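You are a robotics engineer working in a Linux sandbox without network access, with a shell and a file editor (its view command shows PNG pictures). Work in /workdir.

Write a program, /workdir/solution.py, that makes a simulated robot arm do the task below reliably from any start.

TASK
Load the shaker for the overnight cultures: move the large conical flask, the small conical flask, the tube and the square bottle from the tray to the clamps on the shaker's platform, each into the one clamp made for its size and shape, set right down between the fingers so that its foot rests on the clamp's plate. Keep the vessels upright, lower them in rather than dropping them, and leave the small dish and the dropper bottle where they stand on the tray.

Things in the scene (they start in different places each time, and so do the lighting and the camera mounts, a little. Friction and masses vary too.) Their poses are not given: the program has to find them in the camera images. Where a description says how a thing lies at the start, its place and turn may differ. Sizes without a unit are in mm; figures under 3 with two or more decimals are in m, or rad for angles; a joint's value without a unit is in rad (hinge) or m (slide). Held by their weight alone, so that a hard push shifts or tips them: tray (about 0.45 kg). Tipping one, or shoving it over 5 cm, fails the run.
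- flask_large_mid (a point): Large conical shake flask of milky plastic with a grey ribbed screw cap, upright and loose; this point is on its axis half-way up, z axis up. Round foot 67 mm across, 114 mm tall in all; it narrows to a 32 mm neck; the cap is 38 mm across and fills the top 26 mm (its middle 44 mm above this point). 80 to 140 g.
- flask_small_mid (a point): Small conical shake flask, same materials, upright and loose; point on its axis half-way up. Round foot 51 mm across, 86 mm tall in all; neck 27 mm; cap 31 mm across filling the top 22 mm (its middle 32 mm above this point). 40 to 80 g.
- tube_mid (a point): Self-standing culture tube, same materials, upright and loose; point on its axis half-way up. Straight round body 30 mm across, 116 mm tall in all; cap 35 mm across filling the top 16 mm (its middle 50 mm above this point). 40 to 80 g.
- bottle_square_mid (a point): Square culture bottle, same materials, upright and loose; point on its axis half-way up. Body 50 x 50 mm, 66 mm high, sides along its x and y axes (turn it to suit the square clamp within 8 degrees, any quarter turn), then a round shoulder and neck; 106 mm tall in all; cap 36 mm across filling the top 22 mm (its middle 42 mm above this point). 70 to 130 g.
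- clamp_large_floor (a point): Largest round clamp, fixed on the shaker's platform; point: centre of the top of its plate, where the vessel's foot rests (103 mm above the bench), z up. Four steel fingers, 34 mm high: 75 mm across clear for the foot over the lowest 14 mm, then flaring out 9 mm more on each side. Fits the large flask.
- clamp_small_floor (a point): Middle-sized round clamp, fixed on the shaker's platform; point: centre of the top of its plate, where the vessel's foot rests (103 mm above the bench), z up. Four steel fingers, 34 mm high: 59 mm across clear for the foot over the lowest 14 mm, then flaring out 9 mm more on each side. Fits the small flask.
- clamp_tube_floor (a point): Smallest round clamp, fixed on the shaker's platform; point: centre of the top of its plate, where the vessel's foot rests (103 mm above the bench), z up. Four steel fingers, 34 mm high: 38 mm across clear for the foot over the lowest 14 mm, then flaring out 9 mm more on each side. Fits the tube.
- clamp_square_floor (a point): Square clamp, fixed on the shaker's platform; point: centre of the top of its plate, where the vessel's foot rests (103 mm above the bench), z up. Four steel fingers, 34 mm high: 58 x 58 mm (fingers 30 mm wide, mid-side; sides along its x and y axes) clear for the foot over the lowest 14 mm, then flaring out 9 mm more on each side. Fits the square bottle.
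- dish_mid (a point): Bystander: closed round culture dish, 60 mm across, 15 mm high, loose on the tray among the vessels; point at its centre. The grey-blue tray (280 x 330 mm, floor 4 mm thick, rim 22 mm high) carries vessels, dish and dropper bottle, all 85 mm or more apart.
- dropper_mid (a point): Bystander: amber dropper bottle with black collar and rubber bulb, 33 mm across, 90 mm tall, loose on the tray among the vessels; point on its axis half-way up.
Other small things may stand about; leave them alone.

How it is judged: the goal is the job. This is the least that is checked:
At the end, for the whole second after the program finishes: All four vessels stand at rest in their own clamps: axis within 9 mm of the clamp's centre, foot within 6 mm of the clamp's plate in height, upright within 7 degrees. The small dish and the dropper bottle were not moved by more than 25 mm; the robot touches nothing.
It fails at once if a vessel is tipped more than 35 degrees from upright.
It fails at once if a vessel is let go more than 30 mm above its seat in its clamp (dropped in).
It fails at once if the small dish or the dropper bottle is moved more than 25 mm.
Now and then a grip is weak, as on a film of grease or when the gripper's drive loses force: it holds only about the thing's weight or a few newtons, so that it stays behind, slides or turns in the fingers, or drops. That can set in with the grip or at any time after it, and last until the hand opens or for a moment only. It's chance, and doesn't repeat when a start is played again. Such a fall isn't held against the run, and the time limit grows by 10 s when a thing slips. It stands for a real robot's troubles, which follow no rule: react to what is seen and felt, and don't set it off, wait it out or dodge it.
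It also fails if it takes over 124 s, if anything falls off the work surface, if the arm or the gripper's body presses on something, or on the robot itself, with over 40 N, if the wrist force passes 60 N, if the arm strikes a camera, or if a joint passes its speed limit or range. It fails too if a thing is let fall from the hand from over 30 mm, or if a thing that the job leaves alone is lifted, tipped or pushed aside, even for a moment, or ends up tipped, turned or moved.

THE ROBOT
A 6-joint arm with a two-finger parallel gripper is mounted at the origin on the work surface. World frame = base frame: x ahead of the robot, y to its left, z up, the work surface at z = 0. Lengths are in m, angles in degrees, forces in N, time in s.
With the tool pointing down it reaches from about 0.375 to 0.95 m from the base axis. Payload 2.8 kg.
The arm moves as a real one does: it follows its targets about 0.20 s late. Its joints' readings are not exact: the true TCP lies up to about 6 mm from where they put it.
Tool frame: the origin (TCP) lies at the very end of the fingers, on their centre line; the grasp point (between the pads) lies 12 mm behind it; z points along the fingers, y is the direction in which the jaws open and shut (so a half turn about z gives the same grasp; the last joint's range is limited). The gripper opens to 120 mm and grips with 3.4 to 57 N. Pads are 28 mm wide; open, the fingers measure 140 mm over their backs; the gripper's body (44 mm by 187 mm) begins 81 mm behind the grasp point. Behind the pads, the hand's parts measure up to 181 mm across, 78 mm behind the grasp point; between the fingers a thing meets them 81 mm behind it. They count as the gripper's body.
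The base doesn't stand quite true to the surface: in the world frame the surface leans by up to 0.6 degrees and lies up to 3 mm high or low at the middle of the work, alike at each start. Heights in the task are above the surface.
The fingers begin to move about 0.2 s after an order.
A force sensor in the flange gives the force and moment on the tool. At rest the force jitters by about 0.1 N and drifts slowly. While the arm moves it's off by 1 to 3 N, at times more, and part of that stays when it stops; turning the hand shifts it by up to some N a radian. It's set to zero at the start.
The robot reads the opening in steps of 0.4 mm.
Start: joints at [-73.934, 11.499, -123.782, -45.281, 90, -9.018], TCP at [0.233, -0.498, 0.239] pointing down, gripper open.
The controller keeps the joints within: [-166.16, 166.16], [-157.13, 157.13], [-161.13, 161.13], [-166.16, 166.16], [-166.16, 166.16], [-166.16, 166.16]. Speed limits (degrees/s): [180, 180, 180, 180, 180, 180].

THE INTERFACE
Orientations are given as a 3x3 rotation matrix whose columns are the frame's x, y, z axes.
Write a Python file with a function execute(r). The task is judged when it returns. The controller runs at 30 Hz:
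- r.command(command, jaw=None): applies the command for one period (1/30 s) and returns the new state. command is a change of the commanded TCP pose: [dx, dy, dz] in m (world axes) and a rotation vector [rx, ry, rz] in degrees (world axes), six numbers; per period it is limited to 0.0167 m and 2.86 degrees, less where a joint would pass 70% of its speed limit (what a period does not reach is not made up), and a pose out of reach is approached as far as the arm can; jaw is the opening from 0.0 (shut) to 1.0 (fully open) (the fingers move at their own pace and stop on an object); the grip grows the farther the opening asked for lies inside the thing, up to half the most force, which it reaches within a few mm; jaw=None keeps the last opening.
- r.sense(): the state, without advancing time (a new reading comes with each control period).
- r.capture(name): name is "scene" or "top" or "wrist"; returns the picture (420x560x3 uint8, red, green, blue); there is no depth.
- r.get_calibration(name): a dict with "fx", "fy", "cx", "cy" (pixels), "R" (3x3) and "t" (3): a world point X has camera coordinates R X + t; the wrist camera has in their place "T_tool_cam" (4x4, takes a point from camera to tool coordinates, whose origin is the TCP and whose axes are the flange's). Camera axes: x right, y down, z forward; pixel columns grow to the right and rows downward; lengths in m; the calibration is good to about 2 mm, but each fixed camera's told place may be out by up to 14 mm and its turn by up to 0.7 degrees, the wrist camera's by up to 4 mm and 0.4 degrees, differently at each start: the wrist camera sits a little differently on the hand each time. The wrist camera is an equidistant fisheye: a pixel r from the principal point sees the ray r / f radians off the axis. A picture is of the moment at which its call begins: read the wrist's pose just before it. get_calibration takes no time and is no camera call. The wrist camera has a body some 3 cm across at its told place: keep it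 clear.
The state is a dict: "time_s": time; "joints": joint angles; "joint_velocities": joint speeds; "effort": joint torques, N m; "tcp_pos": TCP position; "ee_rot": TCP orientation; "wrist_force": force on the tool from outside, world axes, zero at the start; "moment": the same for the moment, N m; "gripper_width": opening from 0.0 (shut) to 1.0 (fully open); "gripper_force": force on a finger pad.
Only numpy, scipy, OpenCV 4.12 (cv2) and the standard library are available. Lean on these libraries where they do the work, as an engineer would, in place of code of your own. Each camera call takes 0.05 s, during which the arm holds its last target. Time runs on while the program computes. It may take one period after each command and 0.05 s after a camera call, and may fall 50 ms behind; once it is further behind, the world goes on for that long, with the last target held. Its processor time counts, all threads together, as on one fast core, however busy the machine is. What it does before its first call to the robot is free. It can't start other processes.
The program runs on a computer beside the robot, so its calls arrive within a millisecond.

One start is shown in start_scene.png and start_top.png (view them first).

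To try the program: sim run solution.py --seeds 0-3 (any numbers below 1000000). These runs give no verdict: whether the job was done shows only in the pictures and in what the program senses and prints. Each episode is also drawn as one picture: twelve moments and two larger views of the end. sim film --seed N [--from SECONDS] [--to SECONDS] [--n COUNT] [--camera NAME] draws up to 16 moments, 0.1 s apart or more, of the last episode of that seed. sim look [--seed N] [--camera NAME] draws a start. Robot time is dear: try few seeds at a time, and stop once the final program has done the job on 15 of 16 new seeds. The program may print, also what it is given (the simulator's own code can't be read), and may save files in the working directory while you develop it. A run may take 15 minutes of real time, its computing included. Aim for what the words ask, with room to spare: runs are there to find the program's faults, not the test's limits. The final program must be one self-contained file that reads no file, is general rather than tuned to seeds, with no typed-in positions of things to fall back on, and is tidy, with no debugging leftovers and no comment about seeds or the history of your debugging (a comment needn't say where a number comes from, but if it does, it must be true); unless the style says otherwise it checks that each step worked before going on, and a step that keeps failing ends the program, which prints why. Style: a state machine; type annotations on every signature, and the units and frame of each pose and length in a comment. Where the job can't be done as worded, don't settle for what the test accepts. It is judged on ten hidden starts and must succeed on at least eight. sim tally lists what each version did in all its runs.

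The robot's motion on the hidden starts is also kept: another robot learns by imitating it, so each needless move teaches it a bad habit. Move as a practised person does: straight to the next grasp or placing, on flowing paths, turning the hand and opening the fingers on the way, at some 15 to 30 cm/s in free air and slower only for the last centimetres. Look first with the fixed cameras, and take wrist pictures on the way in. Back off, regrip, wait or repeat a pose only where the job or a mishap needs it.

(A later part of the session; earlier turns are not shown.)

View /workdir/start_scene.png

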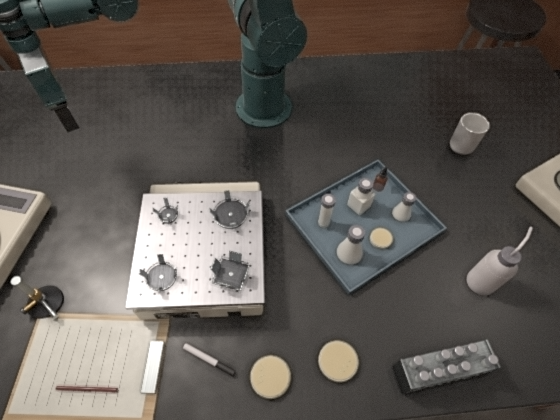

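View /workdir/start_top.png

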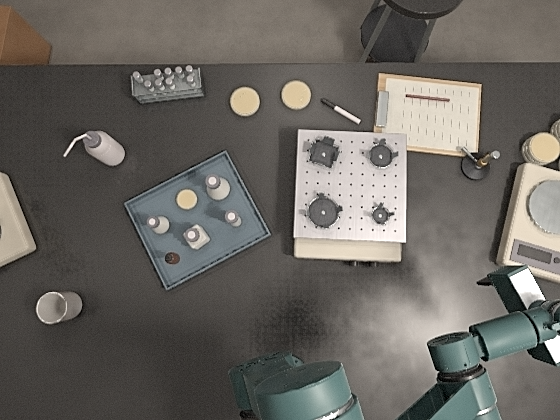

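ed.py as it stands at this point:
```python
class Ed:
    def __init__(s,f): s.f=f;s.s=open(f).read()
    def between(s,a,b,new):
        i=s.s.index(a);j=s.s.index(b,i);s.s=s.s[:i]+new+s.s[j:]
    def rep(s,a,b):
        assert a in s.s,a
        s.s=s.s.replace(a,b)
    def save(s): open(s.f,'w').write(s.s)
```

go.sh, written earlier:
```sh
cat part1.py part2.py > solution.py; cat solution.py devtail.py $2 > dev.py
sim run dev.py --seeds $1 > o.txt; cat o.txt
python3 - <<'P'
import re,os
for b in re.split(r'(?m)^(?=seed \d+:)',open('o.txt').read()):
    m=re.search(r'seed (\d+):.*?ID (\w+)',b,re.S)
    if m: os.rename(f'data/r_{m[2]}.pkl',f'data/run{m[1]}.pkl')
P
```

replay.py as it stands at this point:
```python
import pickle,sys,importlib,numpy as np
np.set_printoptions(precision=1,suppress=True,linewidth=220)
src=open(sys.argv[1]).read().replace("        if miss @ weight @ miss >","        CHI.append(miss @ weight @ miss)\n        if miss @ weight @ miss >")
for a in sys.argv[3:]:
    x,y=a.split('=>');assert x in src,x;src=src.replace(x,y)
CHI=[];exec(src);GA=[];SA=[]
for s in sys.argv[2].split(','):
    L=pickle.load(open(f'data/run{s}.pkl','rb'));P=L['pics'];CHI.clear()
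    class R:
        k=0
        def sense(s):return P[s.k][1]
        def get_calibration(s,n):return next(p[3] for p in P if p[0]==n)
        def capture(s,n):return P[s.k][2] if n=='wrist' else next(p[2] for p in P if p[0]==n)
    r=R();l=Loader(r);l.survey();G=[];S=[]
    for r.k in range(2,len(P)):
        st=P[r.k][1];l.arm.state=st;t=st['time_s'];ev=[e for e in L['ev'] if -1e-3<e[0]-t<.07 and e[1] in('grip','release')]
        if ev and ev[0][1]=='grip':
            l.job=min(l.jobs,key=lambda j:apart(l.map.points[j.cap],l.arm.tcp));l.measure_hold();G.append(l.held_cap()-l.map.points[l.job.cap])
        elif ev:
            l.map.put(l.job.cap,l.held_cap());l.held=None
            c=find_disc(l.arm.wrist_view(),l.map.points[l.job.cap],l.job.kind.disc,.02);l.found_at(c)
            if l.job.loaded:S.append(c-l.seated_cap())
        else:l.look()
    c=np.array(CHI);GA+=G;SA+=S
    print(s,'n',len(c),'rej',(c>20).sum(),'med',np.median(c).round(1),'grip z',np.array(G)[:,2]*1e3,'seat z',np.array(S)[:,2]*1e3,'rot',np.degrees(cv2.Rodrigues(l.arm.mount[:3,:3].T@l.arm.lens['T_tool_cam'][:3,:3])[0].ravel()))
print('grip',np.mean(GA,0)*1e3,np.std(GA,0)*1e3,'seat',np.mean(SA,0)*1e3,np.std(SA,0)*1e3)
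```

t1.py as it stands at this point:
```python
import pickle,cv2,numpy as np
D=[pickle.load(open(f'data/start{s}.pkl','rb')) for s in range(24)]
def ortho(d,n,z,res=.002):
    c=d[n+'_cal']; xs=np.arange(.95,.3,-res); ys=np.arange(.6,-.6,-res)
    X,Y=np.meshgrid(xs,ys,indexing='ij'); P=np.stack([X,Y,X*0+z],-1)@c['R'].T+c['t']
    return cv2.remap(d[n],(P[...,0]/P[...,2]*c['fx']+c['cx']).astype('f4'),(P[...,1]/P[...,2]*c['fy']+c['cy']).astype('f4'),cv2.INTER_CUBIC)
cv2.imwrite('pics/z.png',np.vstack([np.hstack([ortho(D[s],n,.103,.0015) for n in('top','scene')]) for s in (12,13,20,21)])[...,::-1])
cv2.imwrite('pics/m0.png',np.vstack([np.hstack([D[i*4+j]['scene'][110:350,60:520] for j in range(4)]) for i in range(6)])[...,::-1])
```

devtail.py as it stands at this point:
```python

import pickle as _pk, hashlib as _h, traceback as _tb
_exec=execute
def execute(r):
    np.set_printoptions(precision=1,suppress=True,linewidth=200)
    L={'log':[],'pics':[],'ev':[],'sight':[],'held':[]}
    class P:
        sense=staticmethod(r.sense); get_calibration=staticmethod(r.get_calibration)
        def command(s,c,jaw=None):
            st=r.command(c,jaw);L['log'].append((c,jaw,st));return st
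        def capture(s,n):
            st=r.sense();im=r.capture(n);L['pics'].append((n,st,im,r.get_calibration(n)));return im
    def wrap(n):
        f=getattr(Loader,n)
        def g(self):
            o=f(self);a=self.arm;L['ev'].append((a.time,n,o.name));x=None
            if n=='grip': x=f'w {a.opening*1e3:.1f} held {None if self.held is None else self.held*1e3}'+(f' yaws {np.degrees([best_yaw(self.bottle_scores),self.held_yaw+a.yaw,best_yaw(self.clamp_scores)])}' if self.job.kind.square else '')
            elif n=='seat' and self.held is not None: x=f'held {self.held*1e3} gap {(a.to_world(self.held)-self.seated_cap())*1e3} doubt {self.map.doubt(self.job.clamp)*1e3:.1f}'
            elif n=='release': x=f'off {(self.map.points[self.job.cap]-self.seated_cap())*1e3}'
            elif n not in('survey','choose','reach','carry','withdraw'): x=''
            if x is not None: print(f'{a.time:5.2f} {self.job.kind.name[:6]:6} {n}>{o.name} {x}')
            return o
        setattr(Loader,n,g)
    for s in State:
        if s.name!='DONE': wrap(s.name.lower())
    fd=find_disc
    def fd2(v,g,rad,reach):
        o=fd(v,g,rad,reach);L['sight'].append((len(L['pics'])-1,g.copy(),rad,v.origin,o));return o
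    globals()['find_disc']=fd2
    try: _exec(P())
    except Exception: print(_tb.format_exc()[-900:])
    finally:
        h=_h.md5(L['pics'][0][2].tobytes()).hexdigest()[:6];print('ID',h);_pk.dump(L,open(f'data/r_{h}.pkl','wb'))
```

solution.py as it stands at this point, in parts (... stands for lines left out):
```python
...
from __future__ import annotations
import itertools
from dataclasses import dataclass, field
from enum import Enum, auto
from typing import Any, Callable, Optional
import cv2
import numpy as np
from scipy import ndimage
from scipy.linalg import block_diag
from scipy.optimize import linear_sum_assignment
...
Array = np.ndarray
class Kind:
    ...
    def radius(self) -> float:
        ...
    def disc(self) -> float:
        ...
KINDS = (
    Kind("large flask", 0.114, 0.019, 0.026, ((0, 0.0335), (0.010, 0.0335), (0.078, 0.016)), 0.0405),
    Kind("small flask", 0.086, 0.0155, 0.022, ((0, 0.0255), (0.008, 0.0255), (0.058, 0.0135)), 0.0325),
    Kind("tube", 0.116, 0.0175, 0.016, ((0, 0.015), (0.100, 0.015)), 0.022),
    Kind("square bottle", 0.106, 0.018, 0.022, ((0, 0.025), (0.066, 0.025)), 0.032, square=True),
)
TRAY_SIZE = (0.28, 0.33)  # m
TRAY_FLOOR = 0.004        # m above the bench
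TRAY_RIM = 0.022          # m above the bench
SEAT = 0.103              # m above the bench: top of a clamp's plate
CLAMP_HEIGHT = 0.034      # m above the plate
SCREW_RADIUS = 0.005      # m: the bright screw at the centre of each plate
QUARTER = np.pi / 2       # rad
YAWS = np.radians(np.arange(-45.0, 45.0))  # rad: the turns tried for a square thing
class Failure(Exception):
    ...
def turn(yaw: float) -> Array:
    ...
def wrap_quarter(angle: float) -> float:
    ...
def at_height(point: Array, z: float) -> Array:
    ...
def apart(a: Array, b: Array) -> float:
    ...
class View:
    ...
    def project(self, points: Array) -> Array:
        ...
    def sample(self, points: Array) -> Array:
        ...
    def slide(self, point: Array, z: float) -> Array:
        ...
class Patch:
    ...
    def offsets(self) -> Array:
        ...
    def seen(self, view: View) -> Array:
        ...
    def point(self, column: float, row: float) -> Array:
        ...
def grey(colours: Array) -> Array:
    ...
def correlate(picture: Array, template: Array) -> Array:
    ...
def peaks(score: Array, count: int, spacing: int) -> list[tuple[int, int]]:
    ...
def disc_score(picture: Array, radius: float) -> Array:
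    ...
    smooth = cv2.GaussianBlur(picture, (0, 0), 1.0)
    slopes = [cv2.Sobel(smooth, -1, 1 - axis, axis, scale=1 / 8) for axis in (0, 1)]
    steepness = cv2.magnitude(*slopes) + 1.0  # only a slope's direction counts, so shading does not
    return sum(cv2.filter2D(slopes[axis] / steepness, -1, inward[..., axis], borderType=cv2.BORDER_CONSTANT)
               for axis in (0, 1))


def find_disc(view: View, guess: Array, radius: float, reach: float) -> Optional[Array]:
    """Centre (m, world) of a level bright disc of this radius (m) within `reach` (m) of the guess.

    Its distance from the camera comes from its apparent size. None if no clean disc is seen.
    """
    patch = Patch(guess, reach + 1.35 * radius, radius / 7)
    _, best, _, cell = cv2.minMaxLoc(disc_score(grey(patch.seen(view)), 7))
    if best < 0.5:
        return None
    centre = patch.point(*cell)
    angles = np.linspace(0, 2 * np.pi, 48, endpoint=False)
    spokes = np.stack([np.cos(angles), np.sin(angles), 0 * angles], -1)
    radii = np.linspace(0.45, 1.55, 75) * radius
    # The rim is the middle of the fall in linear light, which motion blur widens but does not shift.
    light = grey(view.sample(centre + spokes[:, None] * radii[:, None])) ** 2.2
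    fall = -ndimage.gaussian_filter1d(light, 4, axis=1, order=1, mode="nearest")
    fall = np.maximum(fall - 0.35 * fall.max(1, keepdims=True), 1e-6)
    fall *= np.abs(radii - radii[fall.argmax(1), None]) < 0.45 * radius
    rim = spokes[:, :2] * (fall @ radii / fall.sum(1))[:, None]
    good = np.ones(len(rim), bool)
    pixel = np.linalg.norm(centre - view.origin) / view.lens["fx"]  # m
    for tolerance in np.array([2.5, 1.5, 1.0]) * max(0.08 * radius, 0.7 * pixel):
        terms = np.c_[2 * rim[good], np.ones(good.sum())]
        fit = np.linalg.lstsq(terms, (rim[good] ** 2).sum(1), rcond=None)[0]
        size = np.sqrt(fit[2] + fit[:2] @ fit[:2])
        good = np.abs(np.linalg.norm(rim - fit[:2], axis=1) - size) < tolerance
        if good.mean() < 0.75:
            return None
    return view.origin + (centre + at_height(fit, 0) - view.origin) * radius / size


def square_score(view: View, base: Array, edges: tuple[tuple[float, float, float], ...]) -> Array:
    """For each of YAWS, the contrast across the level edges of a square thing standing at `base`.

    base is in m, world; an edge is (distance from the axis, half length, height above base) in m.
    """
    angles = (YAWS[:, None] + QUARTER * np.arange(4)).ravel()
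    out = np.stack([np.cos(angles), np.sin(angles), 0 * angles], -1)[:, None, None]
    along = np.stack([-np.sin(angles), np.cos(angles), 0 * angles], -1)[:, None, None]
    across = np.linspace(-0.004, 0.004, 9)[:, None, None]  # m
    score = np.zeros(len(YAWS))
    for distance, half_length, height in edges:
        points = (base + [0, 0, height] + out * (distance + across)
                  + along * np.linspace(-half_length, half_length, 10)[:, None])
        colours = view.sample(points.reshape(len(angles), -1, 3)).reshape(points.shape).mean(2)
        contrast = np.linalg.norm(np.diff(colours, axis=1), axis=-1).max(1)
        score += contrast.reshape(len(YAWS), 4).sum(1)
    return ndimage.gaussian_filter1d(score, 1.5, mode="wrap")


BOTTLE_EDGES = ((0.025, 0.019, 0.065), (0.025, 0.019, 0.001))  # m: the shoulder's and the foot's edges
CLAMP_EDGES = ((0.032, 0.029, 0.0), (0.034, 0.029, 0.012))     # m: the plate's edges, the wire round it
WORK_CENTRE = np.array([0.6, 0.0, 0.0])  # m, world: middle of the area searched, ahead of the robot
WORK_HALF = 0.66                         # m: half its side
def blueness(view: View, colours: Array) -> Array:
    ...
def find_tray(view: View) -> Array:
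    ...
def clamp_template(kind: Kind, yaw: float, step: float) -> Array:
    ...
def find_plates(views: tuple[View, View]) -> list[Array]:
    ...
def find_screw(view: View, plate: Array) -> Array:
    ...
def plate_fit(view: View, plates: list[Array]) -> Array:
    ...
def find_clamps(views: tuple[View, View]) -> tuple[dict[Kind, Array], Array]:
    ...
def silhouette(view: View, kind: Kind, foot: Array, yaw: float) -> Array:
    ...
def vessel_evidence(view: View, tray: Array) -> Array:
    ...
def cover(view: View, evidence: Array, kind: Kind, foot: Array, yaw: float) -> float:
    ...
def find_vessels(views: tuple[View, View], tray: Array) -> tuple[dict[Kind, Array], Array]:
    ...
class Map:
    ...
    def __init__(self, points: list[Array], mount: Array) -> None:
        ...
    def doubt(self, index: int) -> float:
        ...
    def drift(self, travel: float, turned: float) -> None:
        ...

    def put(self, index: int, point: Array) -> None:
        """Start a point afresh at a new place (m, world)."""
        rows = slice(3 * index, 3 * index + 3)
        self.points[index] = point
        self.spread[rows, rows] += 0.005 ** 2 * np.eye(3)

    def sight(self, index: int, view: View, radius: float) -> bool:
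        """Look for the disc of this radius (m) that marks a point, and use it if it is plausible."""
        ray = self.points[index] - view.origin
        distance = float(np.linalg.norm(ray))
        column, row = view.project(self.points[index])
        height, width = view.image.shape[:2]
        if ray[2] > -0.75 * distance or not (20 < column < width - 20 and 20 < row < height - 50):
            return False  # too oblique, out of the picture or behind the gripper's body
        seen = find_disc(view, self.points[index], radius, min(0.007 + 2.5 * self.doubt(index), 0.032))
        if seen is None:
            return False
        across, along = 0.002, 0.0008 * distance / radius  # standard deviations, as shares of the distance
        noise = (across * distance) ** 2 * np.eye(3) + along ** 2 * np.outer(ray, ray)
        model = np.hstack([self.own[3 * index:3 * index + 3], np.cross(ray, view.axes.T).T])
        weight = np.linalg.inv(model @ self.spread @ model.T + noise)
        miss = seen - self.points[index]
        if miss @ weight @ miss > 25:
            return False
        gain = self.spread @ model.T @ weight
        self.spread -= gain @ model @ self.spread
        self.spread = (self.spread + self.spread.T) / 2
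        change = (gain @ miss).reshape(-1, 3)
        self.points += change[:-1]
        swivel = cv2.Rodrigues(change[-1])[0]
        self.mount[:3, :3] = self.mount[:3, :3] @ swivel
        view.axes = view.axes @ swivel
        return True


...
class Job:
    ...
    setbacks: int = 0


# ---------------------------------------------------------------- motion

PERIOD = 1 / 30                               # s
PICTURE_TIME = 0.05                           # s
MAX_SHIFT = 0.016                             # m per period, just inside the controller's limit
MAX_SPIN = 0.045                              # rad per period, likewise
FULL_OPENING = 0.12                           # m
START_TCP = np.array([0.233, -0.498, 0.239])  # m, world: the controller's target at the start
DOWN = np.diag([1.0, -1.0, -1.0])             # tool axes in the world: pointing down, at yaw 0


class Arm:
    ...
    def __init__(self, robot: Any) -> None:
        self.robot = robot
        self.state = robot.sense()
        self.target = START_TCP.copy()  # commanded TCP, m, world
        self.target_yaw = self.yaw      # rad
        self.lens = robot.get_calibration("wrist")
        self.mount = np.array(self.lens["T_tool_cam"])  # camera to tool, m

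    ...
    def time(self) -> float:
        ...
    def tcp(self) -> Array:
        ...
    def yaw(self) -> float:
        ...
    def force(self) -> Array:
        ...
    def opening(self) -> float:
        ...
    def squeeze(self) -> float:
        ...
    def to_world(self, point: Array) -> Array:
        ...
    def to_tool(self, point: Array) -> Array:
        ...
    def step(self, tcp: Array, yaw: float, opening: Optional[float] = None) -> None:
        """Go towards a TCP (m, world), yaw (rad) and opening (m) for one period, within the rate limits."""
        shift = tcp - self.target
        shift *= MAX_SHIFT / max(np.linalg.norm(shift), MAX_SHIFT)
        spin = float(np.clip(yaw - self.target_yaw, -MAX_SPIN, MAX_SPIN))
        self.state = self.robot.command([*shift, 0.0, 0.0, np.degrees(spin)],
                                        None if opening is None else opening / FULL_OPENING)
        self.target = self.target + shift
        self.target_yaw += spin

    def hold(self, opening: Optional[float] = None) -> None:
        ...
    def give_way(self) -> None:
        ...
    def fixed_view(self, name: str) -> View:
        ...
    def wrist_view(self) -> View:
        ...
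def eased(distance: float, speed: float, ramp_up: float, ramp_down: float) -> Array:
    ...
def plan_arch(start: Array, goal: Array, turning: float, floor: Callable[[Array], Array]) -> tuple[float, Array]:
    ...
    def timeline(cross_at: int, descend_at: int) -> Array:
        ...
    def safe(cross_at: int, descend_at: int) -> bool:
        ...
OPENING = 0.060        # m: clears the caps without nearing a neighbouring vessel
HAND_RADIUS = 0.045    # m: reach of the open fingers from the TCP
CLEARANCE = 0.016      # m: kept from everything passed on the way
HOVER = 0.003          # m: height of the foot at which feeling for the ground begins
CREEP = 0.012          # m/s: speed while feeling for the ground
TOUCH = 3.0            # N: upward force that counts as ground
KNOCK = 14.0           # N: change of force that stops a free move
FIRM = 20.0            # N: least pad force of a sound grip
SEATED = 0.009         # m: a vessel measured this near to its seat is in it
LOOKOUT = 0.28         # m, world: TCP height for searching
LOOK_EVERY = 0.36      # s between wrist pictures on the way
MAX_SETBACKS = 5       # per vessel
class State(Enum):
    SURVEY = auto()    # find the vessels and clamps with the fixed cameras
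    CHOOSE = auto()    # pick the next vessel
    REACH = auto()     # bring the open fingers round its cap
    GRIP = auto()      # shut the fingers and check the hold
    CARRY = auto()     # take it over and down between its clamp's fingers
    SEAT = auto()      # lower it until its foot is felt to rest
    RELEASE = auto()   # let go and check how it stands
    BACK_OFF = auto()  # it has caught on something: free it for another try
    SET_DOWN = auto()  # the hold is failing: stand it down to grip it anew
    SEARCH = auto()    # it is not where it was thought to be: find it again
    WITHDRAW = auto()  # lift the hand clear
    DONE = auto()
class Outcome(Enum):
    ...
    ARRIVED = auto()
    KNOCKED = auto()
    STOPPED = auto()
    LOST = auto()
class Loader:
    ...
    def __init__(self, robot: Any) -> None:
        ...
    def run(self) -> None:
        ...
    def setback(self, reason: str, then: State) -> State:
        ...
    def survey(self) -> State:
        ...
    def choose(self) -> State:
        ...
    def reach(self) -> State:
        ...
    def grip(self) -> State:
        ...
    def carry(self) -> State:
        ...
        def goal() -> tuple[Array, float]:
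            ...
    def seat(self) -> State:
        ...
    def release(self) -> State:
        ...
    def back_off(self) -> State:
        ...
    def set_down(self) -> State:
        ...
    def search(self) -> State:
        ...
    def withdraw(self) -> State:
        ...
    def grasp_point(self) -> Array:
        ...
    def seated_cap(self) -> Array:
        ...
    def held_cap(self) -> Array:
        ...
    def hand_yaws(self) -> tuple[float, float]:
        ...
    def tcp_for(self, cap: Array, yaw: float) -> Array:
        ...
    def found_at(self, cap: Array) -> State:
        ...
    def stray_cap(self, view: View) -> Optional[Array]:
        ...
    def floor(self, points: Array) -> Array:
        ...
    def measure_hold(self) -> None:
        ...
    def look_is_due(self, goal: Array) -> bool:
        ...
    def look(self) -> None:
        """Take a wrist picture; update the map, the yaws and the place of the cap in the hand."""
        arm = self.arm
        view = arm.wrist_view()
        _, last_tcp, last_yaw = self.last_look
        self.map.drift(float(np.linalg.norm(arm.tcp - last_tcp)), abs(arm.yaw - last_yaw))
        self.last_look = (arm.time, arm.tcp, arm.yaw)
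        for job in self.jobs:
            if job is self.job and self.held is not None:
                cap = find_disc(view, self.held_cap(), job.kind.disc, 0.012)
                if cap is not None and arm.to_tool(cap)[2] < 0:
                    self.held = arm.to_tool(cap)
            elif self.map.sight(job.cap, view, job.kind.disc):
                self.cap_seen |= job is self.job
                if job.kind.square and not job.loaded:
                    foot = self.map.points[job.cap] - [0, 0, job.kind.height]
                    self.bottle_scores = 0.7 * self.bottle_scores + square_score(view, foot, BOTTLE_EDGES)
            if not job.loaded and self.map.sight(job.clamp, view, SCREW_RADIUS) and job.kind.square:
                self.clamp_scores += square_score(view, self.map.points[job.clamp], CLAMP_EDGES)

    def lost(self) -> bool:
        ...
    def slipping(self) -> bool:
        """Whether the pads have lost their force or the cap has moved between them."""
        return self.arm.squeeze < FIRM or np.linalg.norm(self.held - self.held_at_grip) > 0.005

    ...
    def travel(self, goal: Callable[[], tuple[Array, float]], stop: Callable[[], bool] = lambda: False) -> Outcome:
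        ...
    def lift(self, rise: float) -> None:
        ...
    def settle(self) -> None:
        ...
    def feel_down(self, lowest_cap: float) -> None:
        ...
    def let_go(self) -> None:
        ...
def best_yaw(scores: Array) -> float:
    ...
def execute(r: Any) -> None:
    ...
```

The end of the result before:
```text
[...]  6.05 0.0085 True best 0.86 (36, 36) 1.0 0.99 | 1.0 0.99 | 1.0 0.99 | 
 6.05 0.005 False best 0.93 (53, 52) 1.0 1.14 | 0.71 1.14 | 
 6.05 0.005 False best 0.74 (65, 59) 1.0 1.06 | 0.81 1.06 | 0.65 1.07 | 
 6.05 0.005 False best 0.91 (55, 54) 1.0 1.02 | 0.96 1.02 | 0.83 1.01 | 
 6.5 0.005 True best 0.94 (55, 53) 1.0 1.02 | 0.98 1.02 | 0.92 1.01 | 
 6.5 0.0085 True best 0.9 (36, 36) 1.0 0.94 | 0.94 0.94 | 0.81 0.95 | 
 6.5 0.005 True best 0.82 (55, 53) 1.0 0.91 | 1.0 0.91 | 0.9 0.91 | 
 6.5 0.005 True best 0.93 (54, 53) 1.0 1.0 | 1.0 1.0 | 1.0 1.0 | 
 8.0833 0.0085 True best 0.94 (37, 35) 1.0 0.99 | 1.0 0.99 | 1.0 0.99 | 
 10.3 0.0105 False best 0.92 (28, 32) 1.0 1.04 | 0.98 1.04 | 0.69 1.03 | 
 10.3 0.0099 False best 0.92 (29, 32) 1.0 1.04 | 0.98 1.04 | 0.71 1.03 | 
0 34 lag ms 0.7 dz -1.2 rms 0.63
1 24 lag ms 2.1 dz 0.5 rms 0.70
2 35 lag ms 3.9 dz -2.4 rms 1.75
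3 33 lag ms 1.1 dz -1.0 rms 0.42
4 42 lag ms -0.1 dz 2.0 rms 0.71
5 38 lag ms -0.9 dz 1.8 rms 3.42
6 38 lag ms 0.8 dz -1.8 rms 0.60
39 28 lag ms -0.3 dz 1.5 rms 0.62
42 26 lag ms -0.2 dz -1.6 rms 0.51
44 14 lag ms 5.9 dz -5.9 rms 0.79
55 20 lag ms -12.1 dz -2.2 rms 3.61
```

```bash
cd /workdir; python3 - <<'E'
from ed import Ed
e=Ed('part1.py')
e.rep("reach: float) -> Optional[Array]:","reach: float, smear: float = 0.0) -> Optional[Array]:")
e.rep("    Its distance from the camera comes from its apparent size. None if no clean disc is seen.","    Its distance from the camera comes from its apparent size. `smear` (m) is the most motion blur\n    to be expected. None if no clean disc is seen.")
e.between("    fall *= np.abs","def square_score",'''    fall *= np.abs(radii - radii[fall.argmax(1), None]) < 0.1 * radius + smear / 2
    rim = fall @ radii / fall.sum(1)
    # Its distance along each spoke: size + offset of the centre + elongation.
    terms = np.c_[np.ones(len(rim)), spokes[:, :2], np.cos(2 * angles), np.sin(2 * angles)]
    pixel = np.linalg.norm(centre - view.origin) / view.lens["fx"]  # m
    tolerance = max(0.06 * radius, 0.55 * pixel)
    good = np.abs(rim - np.median(rim)) < 3 * tolerance + smear / 8
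    for slack in (2.0, 1.4, 1.0):
        fit = np.linalg.lstsq(terms[good], rim[good], rcond=None)[0]
        good = np.abs(terms @ fit - rim) < slack * tolerance
    if good.mean() < 0.8 or np.hypot(*fit[3:]) > tolerance + smear / 8:
        return None
    return view.origin + (centre + at_height(fit[1:3], 0) - view.origin) * radius / fit[0]


''')
e.save()
e=Ed('part2.py')
e.rep("view: View, radius: float) -> bool:","view: View, radius: float, smear: float) -> bool:")
e.rep('''that marks a point, and use it if it is plausible."""''','''that marks a point, blurred by up to `smear` (m); use it if plausible."""''')
e.rep("0.032))\n","0.032), smear)\n")
e.rep("across, along = 0.002, 0.0008 * distance / radius  # standard deviations, as shares of the distance","across = 0.002  # standard deviations, as shares of the distance\n        along = (0.0008 * distance + 0.05 * smear) / radius")
e.rep("view, job.kind.disc):","view, job.kind.disc, smear):");e.rep("view, SCREW_RADIUS)","view, SCREW_RADIUS, smear)")
e.rep("        _, last_tcp, last_yaw","        smear = arm.speed * EXPOSURE  # m\n        _, last_tcp, last_yaw")
e.rep("MAX_SHIFT = 0.016","EXPOSURE = 0.025                              # s: the longest allowed for, in dim light\nMAX_SHIFT = 0.016")
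e.rep("        self.lens = robot","        self.speed = 0.0                # of the measured TCP, m/s\n        self.lens = robot")
e.rep("        shift = tcp - self.target\n","        before = self.tcp\n        shift = tcp - self.target\n")
e.rep("        self.target_yaw += spin\n","        self.target_yaw += spin\n        self.speed = float(np.linalg.norm(self.tcp - before)) / PERIOD\n")
e.save()
e=Ed('replay.py');e.rep("        else:l.look()","        else:\n            h=l.held;l.look()\n            if h is not None: H.append(l.held-h)");e.rep("GA=[];","H=[];GA=[];");e.s+="print('held steps',np.std(H,0)*1e3,np.abs(H).max(0)*1e3,'missed',(np.abs(H).sum(1)==0).sum(),len(H))\n";e.save()
E
cat part1.py part2.py > solution.py; export OMP_NUM_THREADS=1; A=0,1,2,3,4,5,6,39,42,44,55; python3 replay.py solution.py $A; python3 replay.py solution.py $A '0.55 * self.cap=>0.545 * self.cap' 'SCREW_RADIUS = 0.005 =>SCREW_RADIUS = 0.0047 '
```

```text
0 n 79 rej 0 med 0.7 grip z [1.8 1.7 1.2 1.6] seat z [1.7 2.6 1.8 2. ] rot [-0.3 -0.1 -0.2]
1 n 65 rej 0 med 0.2 grip z [0.6 0.5 1.7 1.2] seat z [-0.   0.4  2.1 -1.3] rot [-0.1 -0.  -0.2]
2 n 84 rej 0 med 0.5 grip z [ 1.1  0.1  2.6  0.  -2. ] seat z [ 2.8  2.4 -0.4 -0.3] rot [-0.4  0.2 -0. ]
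3 n 72 rej 0 med 0.3 grip z [ 0.1  0.4 -0.8  0.4] seat z [ 1.9  2.5 -1.4  2.3] rot [-0.4  0.  -0. ]
4 n 80 rej 0 med 0.4 grip z [-1.9 -0.7 -2.5 -2.5 -0. ] seat z [-0.1  0.9  1.1  0.9] rot [-0.2  0.  -0.3]
5 n 81 rej 0 med 0.5 grip z [-0.2 -0.  -0.2 -0.5  0.2 -0.6] seat z [1.5 1.2 2.4 4.2] rot [-0.2  0.2  0.1]
6 n 76 rej 0 med 0.3 grip z [ 0.6 -0.3  0.6 -0.4] seat z [ 1.7 -0.4 -0.  -1.8] rot [-0.3 -0.  -0.1]
39 n 64 rej 0 med 0.4 grip z [ 2.  -0.1  2.   0.5 -0.2] seat z [3.8 3.3 3.1 1.2] rot [-0.5  0.1 -0.1]
42 n 53 rej 0 med 0.5 grip z [ 1.6  0.3 -0.1  0.1  0.1] seat z [ 2.7  4.1  2.8 -0.2] rot [-0.3  0.2 -0.2]
44 n 9 rej 0 med 0.5 grip z [-4.8 -2.8 -2.2  0.2  0.2] seat z [-0.4  2.3 -1.3  3.9] rot [-0.1  0.2  0. ]
55 n 45 rej 0 med 0.2 grip z [1.  1.1 0.2 0.7] seat z [1.8 2.5 1.1 0.2] rot [-0.3  0.1 -0.1]
grip [-0.1  0.1  0.1] [0.7 1.2 1.4] seat [ 1.2 -0.5  1.4] [0.9 0.9 1.5]
held steps [0.3 0.1 0.6] [1.1 0.5 3.4] missed 1 271
0 n 80 rej 1 med 0.2 grip z [1.5 1.9 1.5 0.8] seat z [-0.3  0.2 -0.  -0.5] rot [-0.2 -0.1 -0.2]
1 n 65 rej 0 med 0.1 grip z [ 1.4 -0.1  1.2  0.5] seat z [-1.2 -1.3  0.2 -3. ] rot [-0.1  0.  -0.2]
2 n 84 rej 0 med 0.3 grip z [ 1.7  0.1  2.5 -0.1 -2.3] seat z [ 1.5  0.7 -2.3 -2.2] rot [-0.2  0.2 -0. ]
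3 n 72 rej 0 med 0.1 grip z [-0.1  0.3 -0.8 -0.1] seat z [ 0.   0.8 -2.8 -0.3] rot [-0.2 -0.  -0.1]
4 n 80 rej 0 med 0.1 grip z [-2.5 -1.  -2.6 -2.3  0. ] seat z [-1.7 -1.1 -0.9 -0.9] rot [-0.1  0.1 -0.2]
5 n 81 rej 0 med 0.2 grip z [-0.   0.  -0.2 -0.5  0.5 -0.9] seat z [-0.3 -1.3  0.6  1.4] rot [-0.1  0.2  0.1]
6 n 74 rej 0 med 0.1 grip z [ 0.7 -0.2  0.2 -0.7] seat z [-1.2 -2.2 -1.8 -3.2] rot [-0.2  0.  -0.2]
39 n 64 rej 0 med 0.1 grip z [ 1.7 -0.1  1.7  0.2  0.1] seat z [ 2.5  1.8  1.3 -0.7] rot [-0.2  0.1 -0.1]
42 n 53 rej 0 med 0.2 grip z [1.6 0.2 0.5 0.1 0.1] seat z [ 0.3  1.3  0.8 -1.9] rot [-0.2  0.2 -0.2]
44 n 11 rej 0 med 0.3 grip z [-5.1 -1.9 -2.9  0.1 -0.9] seat z [ 0.5  1.8 -2.5  2.7] rot [-0.1  0.1 -0.1]
55 n 45 rej 1 med 0.1 grip z [0.7 0.8 0.1 0.5] seat z [-0.6  0.8  0.5 -1.6] rot [-0.1  0.2 -0.1]
grip [ 0.1  0.2 -0. ] [0.7 1.1 1.4] seat [ 1.3 -0.6 -0.4] [0.9 0.8 1.5]
held steps [0.3 0.1 0.6] [1.1 0.2 3.4] missed 1 271
```

```bash
cd /workdir; python3 - <<'E'
from ed import Ed
e=Ed('replay.py');e.rep("h=l.held;","i=np.argmin([abs(x[2]['time_s']-t) for x in L['log']]);l.arm.speed=30*np.linalg.norm(L['log'][i][2]['tcp_pos']-L['log'][i-1][2]['tcp_pos'])*(i>0);h=l.held;");e.save()
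e=Ed('part1.py');e.rep('0.55 * self.cap','0.545 * self.cap');e.rep('SCREW_RADIUS = 0.005 ','SCREW_RADIUS = 0.0047');e.save()
e=Ed('part2.py');e.rep("self.held_at_grip) > 0.005","self.held_at_grip) > 0.006");e.save()
E
cat part1.py part2.py > solution.py; export OMP_NUM_THREADS=1; A=0,1,2,3,4,5,6,39,42,44,55; python3 replay.py solution.py $A
cat > inj.py <<'E'

# fault injection: job 1 aims 16 mm off its clamp; job 2 is left behind at lift-off; job 3 aims 7 mm off; job 4 is let go 12 mm over its seat
_n={'k':0,'done':set()}
_ch=Loader.choose
def _choose(s): _n['k']+=1; return _ch(s)
Loader.choose=_choose
_ca=Loader.carry
def _carry(s):
    k=_n['k']
    if k in _n['done']: return _ca(s)
    _n['done'].add(k)
    if k in (1,3):
        f=s.tcp_for; s.tcp_for=lambda c,y:f(c,y)+np.array([.7,.7,0])*(.016 if k==1 else .007)
        o=_ca(s); del s.tcp_for; return o
    st=s.arm.step;t0=s.arm.time
    if k==2:
        s.slipping=lambda:False; s.arm.step=lambda p,y,o=None:st(p,y,.05 if s.arm.time-t0<.45 else .02)
        o=_ca(s); del s.slipping, s.arm.step; return o
    o=_ca(s); s.seat(); f=s.stray_cap; c=[0]
    def g(v): c[0]+=1; r=f(v); print('   stray',c[0],None if r is None else (r-s.seated_cap())*1e3); return r if c[0]==3 else None
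    s.stray_cap=g; return State.SEARCH
Loader.carry=_carry
E
bash go.sh 44; bash go.sh 7-8 inj.py
```

```text
0 n 82 rej 1 med 0.1 grip z [2.6 2.4 1.4 0.3] seat z [-0.7  0.3 -0.1 -1. ] rot [-0.3 -0.1 -0.2]
1 n 67 rej 0 med 0.1 grip z [1.3 0.9 1.6 0.4] seat z [-1.3 -1.3  0.3 -2.5] rot [-0.1 -0.  -0.2]
2 n 88 rej 2 med 0.2 grip z [ 1.7  0.1  3.7  0.7 -1.1] seat z [ 1.9  1.4 -1.5 -1.6] rot [-0.3  0.2 -0. ]
3 n 74 rej 0 med 0.1 grip z [1.2 1.8 0.2 0.9] seat z [ 0.2  0.9 -2.8 -6.5] rot [-0.2 -0.  -0.1]
4 n 80 rej 0 med 0.1 grip z [-3.1 -0.9 -1.8 -1.8  0. ] seat z [-1.9 -1.  -1.2 -1. ] rot [-0.1  0.1 -0.2]
5 n 81 rej 0 med 0.1 grip z [ 1.  -0.  -0.2 -0.5  0.8  0.2] seat z [-1.2 -1.8  0.2  0.5] rot [-0.1  0.2  0.1]
6 n 75 rej 0 med 0.1 grip z [ 1.3  0.6  0.9 -1.1] seat z [-1.5 -2.2 -1.2 -2.8] rot [-0.2  0.  -0.2]
39 n 65 rej 0 med 0.1 grip z [ 2.6 -0.1  3.   0.9  0.3] seat z [ 1.9  1.6  0.9 -0.9] rot [-0.2  0.1 -0.1]
42 n 53 rej 0 med 0.1 grip z [ 2.7  1.5  0.9 -0.3  0.1] seat z [ 0.4  1.2  0.8 -1.5] rot [-0.2  0.2 -0.2]
44 n 55 rej 1 med 0.8 grip z [-1.1 -1.9  0.3  0.1  1.6] seat z [-1.  -0.1 -0.1  1.2] rot [-0.1  0.2 -0.1]
55 n 46 rej 2 med 0.1 grip z [1.8 2.3 1.5 0.6] seat z [-0.6  0.2  0.3 -1.6] rot [-0.1  0.1 -0.1]
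grip [0.3 0.2 0.6] [0.8 1.  1.3] seat [ 1.4 -0.8 -0.6] [1.2 1.1 1.5]
held steps [0.3 0.1 0.6] [1.1 0.2 3.4] missed 1 271
seed 44: ran (2.45 s, 0.2 s of it while the program computed)
  peaks (forces smoothed over 0.04 s; joint_speed as a share of its limit): {'wrist_N': 1.72, 'joint_speed': 0.16}
  printed:
    run()
        ~~~~~~~~~~~~~^^
      File "/workdir/dev.py", line 666, in run
        state = steps[state]()
      File "/workdir/dev.py", line 1022, in g
        o=f(self);a=self.arm;L['ev'].append((a.time,n,o.name));x=None
      File "/workdir/dev.py", line 705, in reach
        outcome = self.travel(
            lambda: (self.grasp_point(), yaw),
            stop=lambda: not self.cap_seen and np.linalg.norm(self.grasp_point() - self.arm.target) < 0.05)
      File "/workdir/dev.py", line 956, in travel
        self.look()
        ~~~~~~~~~^^
      File "/workdir/dev.py", line 907, in look
        elif self.map.sight(job.cap, view, job.kind.disc, smear):
             ~~~~~~~~~~~~~~^^^^^^^^^^^^^^^^^^^^^^^^^^^^^^^^^^^^^
      File "/workdir/dev.py", line 426, in sight
        seen = find_disc(view, self.points[index], radius, min(0.007 + 2.5 * self.doubt(index), 0.032), smear)
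    TypeError: execute.<locals>.fd2() takes 4 positional arguments but 5 were given
    
    ID c2e800
seed 44 drawn, picture: /workdir/pics/film_82_44.png
1 run
seed 7: ran (4.42 s, 0.23 s of it while the program computed)
  peaks (forces smoothed over 0.04 s; joint_speed as a share of its limit): {'wrist_N': 1.42, 'joint_speed': 0.23}
  printed:
    run()
        ~~~~~~~~~~~~~^^
      File "/workdir/dev.py", line 666, in run
        state = steps[state]()
      File "/workdir/dev.py", line 1022, in g
        o=f(self);a=self.arm;L['ev'].append((a.time,n,o.name));x=None
      File "/workdir/dev.py", line 705, in reach
        outcome = self.travel(
            lambda: (self.grasp_point(), yaw),
            stop=lambda: not self.cap_seen and np.linalg.norm(self.grasp_point() - self.arm.target) < 0.05)
      File "/workdir/dev.py", line 956, in travel
        self.look()
        ~~~~~~~~~^^
      File "/workdir/dev.py", line 907, in look
        elif self.map.sight(job.cap, view, job.kind.disc, smear):
             ~~~~~~~~~~~~~~^^^^^^^^^^^^^^^^^^^^^^^^^^^^^^^^^^^^^
      File "/workdir/dev.py", line 426, in sight
        seen = find_disc(view, self.points[index], radius, min(0.007 + 2.5 * self.doubt(index), 0.032), smear)
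    TypeError: execute.<locals>.fd2() takes 4 positional arguments but 5 were given
    
    ID 8cb167
seed 8: ran (2.64 s, 0.23 s of it while the program computed)
  peaks (forces smoothed over 0.04 s; joint_speed as a share of its limit): {'wrist_N': 1.74, 'joint_speed': 0.17}
  printed:
    run()
        ~~~~~~~~~~~~~^^
      File "/workdir/dev.py", line 666, in run
        state = steps[state]()
      File "/workdir/dev.py", line 1022, in g
        o=f(self);a=self.arm;L['ev'].append((a.time,n,o.name));x=None
      File "/workdir/dev.py", line 705, in reach
        outcome = self.travel(
            lambda: (self.grasp_point(), yaw),
            stop=lambda: not self.cap_seen and np.linalg.norm(self.grasp_point() - self.arm.target) < 0.05)
      File "/workdir/dev.py", line 956, in travel
        self.look()
        ~~~~~~~~~^^
      File "/workdir/dev.py", line 907, in look
        elif self.map.sight(job.cap, view, job.kind.disc, smear):
             ~~~~~~~~~~~~~~^^^^^^^^^^^^^^^^^^^^^^^^^^^^^^^^^^^^^
      File "/workdir/dev.py", line 426, in sight
        seen = find_disc(view, self.points[index], radius, min(0.007 + 2.5 * self.doubt(index), 0.032), smear)
    TypeError: execute.<locals>.fd2() takes 4 positional arguments but 5 were given
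    
    ID 5ba4fd
seed 7 drawn, picture: /workdir/pics/film_84_7.png
seed 8 drawn, picture: /workdir/pics/film_84_8.png
2 run
```

```bash
cd /workdir; sed -i 's/fd2(v,g,rad,reach)/fd2(v,g,rad,*a)/; s/fd(v,g,rad,reach)/fd(v,g,rad,*a)/' devtail.py
cat > replay2.py <<'E'
Q=[];Z=[]
exec(open('replay.py').read())
Z.sort(key=lambda z:-z[0])
b=np.array([z[2][0] for z in Z]);print(len(Z),np.percentile(b,[1,3,5,10,25,50])*100)
T=[]
for chi,rad,q,im in Z[:24]+sorted(Z,key=lambda z:z[2][0])[:24]:
    im=im.astype('u1');cv2.putText(im,f'{chi:.0f} b{q[0]:.2f} g{q[1]:.2f}',(2,12),0,.42,(255,0,0));cv2.putText(im,f's{q[2]:.2f}',(2,134),0,.42,(255,0,0));T.append(im)
cv2.imwrite('pics/z.png',np.vstack([np.hstack(T[i:i+12]) for i in range(0,len(T),12)])[...,::-1])
E
OMP_NUM_THREADS=1 python3 replay2.py solution.py 0,1,2,3,4,5,6,39,42,55 '    return view.origin + (centre=>    Q.append((best,good.mean(),fit[0]/radius))
    return view.origin + (centre' 'CHI.append(=>Z.append((miss@weight@miss,radius,Q[-1],Patch(seen,.025,.025/70).seen(view)));CHI.append(' | tail -1
```

View /workdir/pics/z.png

```text
711 [68.3 84.  89.6 92.1 93.8 94.6]
```

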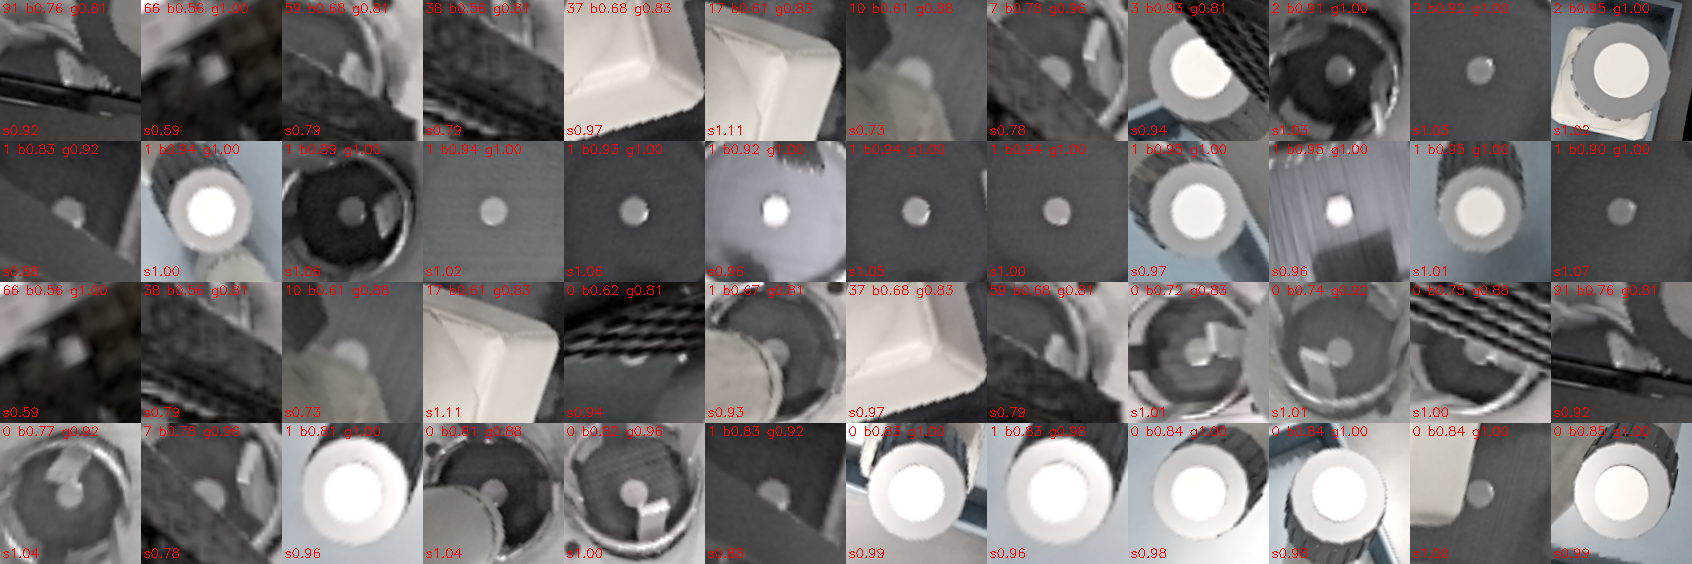

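```bash
cd /workdir; python3 - <<'E'
from ed import Ed
e=Ed('part1.py');e.rep("    if best < 0.5:","    if best < (0.55 if radius > SCREW_RADIUS else 0.8):  # a glint passes for a small disc more easily");e.save()
e=Ed('part2.py');e.rep("@ miss > 25","@ miss > 20");e.save()
E
cat part1.py part2.py > solution.py; OMP_NUM_THREADS=1 python3 replay.py solution.py 0,1,2,3,4,5,6,39,42,55 | tail -2;  bash go.sh 44; bash go.sh 7-8 inj.py
```

```text
grip [0.3 0.1 0.7] [0.8 1.  1.3] seat [ 1.4 -0.6 -0.5] [0.8 0.8 1.3]
held steps [0.3 0.1 0.6] [1.1 0.2 3.2] missed 0 255
seed 44: ran (33.01 s, 0.21 s of it while the program computed)
  peaks (forces smoothed over 0.04 s; joint_speed as a share of its limit): {'wrist_N': 8.31, 'joint_speed': 0.3}
  printed:
     3.01 small  grip>CARRY w 30.3 held [ -1.8   0.  -23.7]
     7.84 small  seat>RELEASE held [ -2.6   0.3 -18.3] gap [ 1.4  0.3 -4. ] doubt 2.2
     8.22 small  release>CHOOSE off [ 2.8  0.5 -1.7]
    12.16 tube   grip>CARRY w 34.4 held [ -2.9   0.  -19.4]
    16.79 tube   seat>RELEASE held [ -2.5  -0.2 -19.9] gap [ 1.3  0.5 -3.3] doubt 1.5
    17.18 tube   release>CHOOSE off [-1.6 -0.3 -2.3]
    20.71 large  grip>CARRY w 37.4 held [ -1.    0.  -27.4]
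    24.31 large  seat>RELEASE held [ -1.2   0.1 -27.1] gap [ 1.6 -0.   1.1] doubt 2.3
    24.66 large  release>CHOOSE off [ 1.4 -0.2  0.2]
    27.43 square grip>CARRY w 35.5 held [ -0.2   0.  -26.1] yaws [ 0.  0. -5.]
    30.56 square seat>RELEASE held [ -0.4   0.1 -25.6] gap [ 0.8 -0.6  0.1] doubt 2.2
    30.91 square release>CHOOSE off [ 0.8  0.6 -0.9]
    All four vessels stand in their clamps.
    ID c2e800
seed 44 drawn, picture: /workdir/pics/film_85_44.png
1 run
seed 7: ran (42.25 s, 0.3 s of it while the program computed)
  peaks (forces smoothed over 0.04 s; joint_speed as a share of its limit): {'wrist_N': 31.24, 'joint_speed': 0.25}
  printed:
     4.93 small  grip>CARRY w 30.3 held [  1.    0.  -27.2]
    8.4 s, small flask: it met something before reaching the plate
     9.73 small  back_off>CARRY 
    11.45 small  seat>RELEASE held [ -1.   -0.1 -25. ] gap [ 1.2 -0.8 -1.8] doubt 1.4
    11.83 small  release>CHOOSE off [ 5.1 -2.1  0.1]
    15.07 large  grip>CARRY w 37.4 held [  1.2   0.  -29.5]
    15.9 s, large flask: it slipped out of the fingers
    16.30 large  search>REACH 
    18.03 large  grip>CARRY w 37.4 held [ -0.4   0.  -27. ]
    21.60 large  seat>RELEASE held [ -0.6  -0.1 -26.6] gap [ 1.1 -0.6 -0.1] doubt 2.0
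    21.95 large  release>CHOOSE off [ 1.5 -0.3 -0.6]
    25.38 square grip>CARRY w 35.5 held [  1.   0. -27.] yaws [  8.   8. -23.]
    28.2 s, square bottle: it caught on the clamp 14 mm above the plate
    28.22 square seat>BACK_OFF held [  0.7  -0.1 -26.4] gap [ 7.9  2.8 13.8] doubt 1.9
    29.55 square back_off>CARRY 
    31.07 square seat>RELEASE held [  1.5  -0.3 -27.7] gap [ 1.4 -0.8  1. ] doubt 1.3
    31.42 square release>CHOOSE off [ 1.4 -0.8  0.2]
    34.45 tube   grip>CARRY w 34.4 held [  0.2   0.  -23.1]
    38.08 tube   seat>RELEASE held [ -0.1  -0.1 -22.5] gap [ 1.2 -0.3 -2.7] doubt 1.6
       stray 1 [ 1.2  0.6 -2.3]
       stray 2 [ 1.2  0.2 -2.2]
       stray 3 [ 1.  -0.  -2.9]
    40.05 tube   search>CHOOSE 
    All four vessels stand in their clamps.
    ID 8cb167
seed 8: ran (36.56 s, 0.24 s of it while the program computed)
  peaks (forces smoothed over 0.04 s; joint_speed as a share of its limit): {'wrist_N': 10.7, 'joint_speed': 0.28}
  printed:
     3.23 small  grip>CARRY w 30.3 held [  0.2   0.  -26.8]
     7.16 small  seat>RELEASE held [ -0.8   0.  -24.8] gap [13.  10.4  1.6] doubt 2.2
     7.54 small  release>CHOOSE off [-0.8 -1.7 -0.9]
    10.68 tube   grip>CARRY w 34.4 held [ -1.    0.  -22.4]
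    11.5 s, tube: it slipped out of the fingers
    11.91 tube   search>REACH 
    13.68 tube   grip>CARRY w 34.4 held [ -1.1   0.  -23.2]
    17.38 tube   seat>RELEASE held [ -1.2  -0.1 -22.9] gap [ 1.4  0.3 -1.3] doubt 1.4
    17.76 tube   release>CHOOSE off [ 1.5 -0.4 -1.5]
    21.39 square grip>CARRY w 35.5 held [ -0.3   0.  -26.7] yaws [  6.   6. -18.]
    25.02 square seat>RELEASE held [ -1.1   0.1 -25.9] gap [5.9 4.  0.8] doubt 2.2
    25.38 square release>CHOOSE off [ 4.   1.4 -1. ]
    28.61 large  grip>CARRY w 37.4 held [ -0.2   0.  -27.8]
    32.48 large  seat>RELEASE held [ -1.6   0.2 -25.7] gap [ 1.5 -0.  -1.8] doubt 2.4
       stray 1 [ 2.5  0.1 -1. ]
       stray 2 [ 2.9  0.1 -0.2]
       stray 3 [ 2.2  0.5 -0.8]
    34.41 large  search>CHOOSE 
    All four vessels stand in their clamps.
    ID 5ba4fd
seed 7 drawn, picture: /workdir/pics/film_87_7.png
seed 8 drawn, picture: /workdir/pics/film_87_8.png
2 run
```

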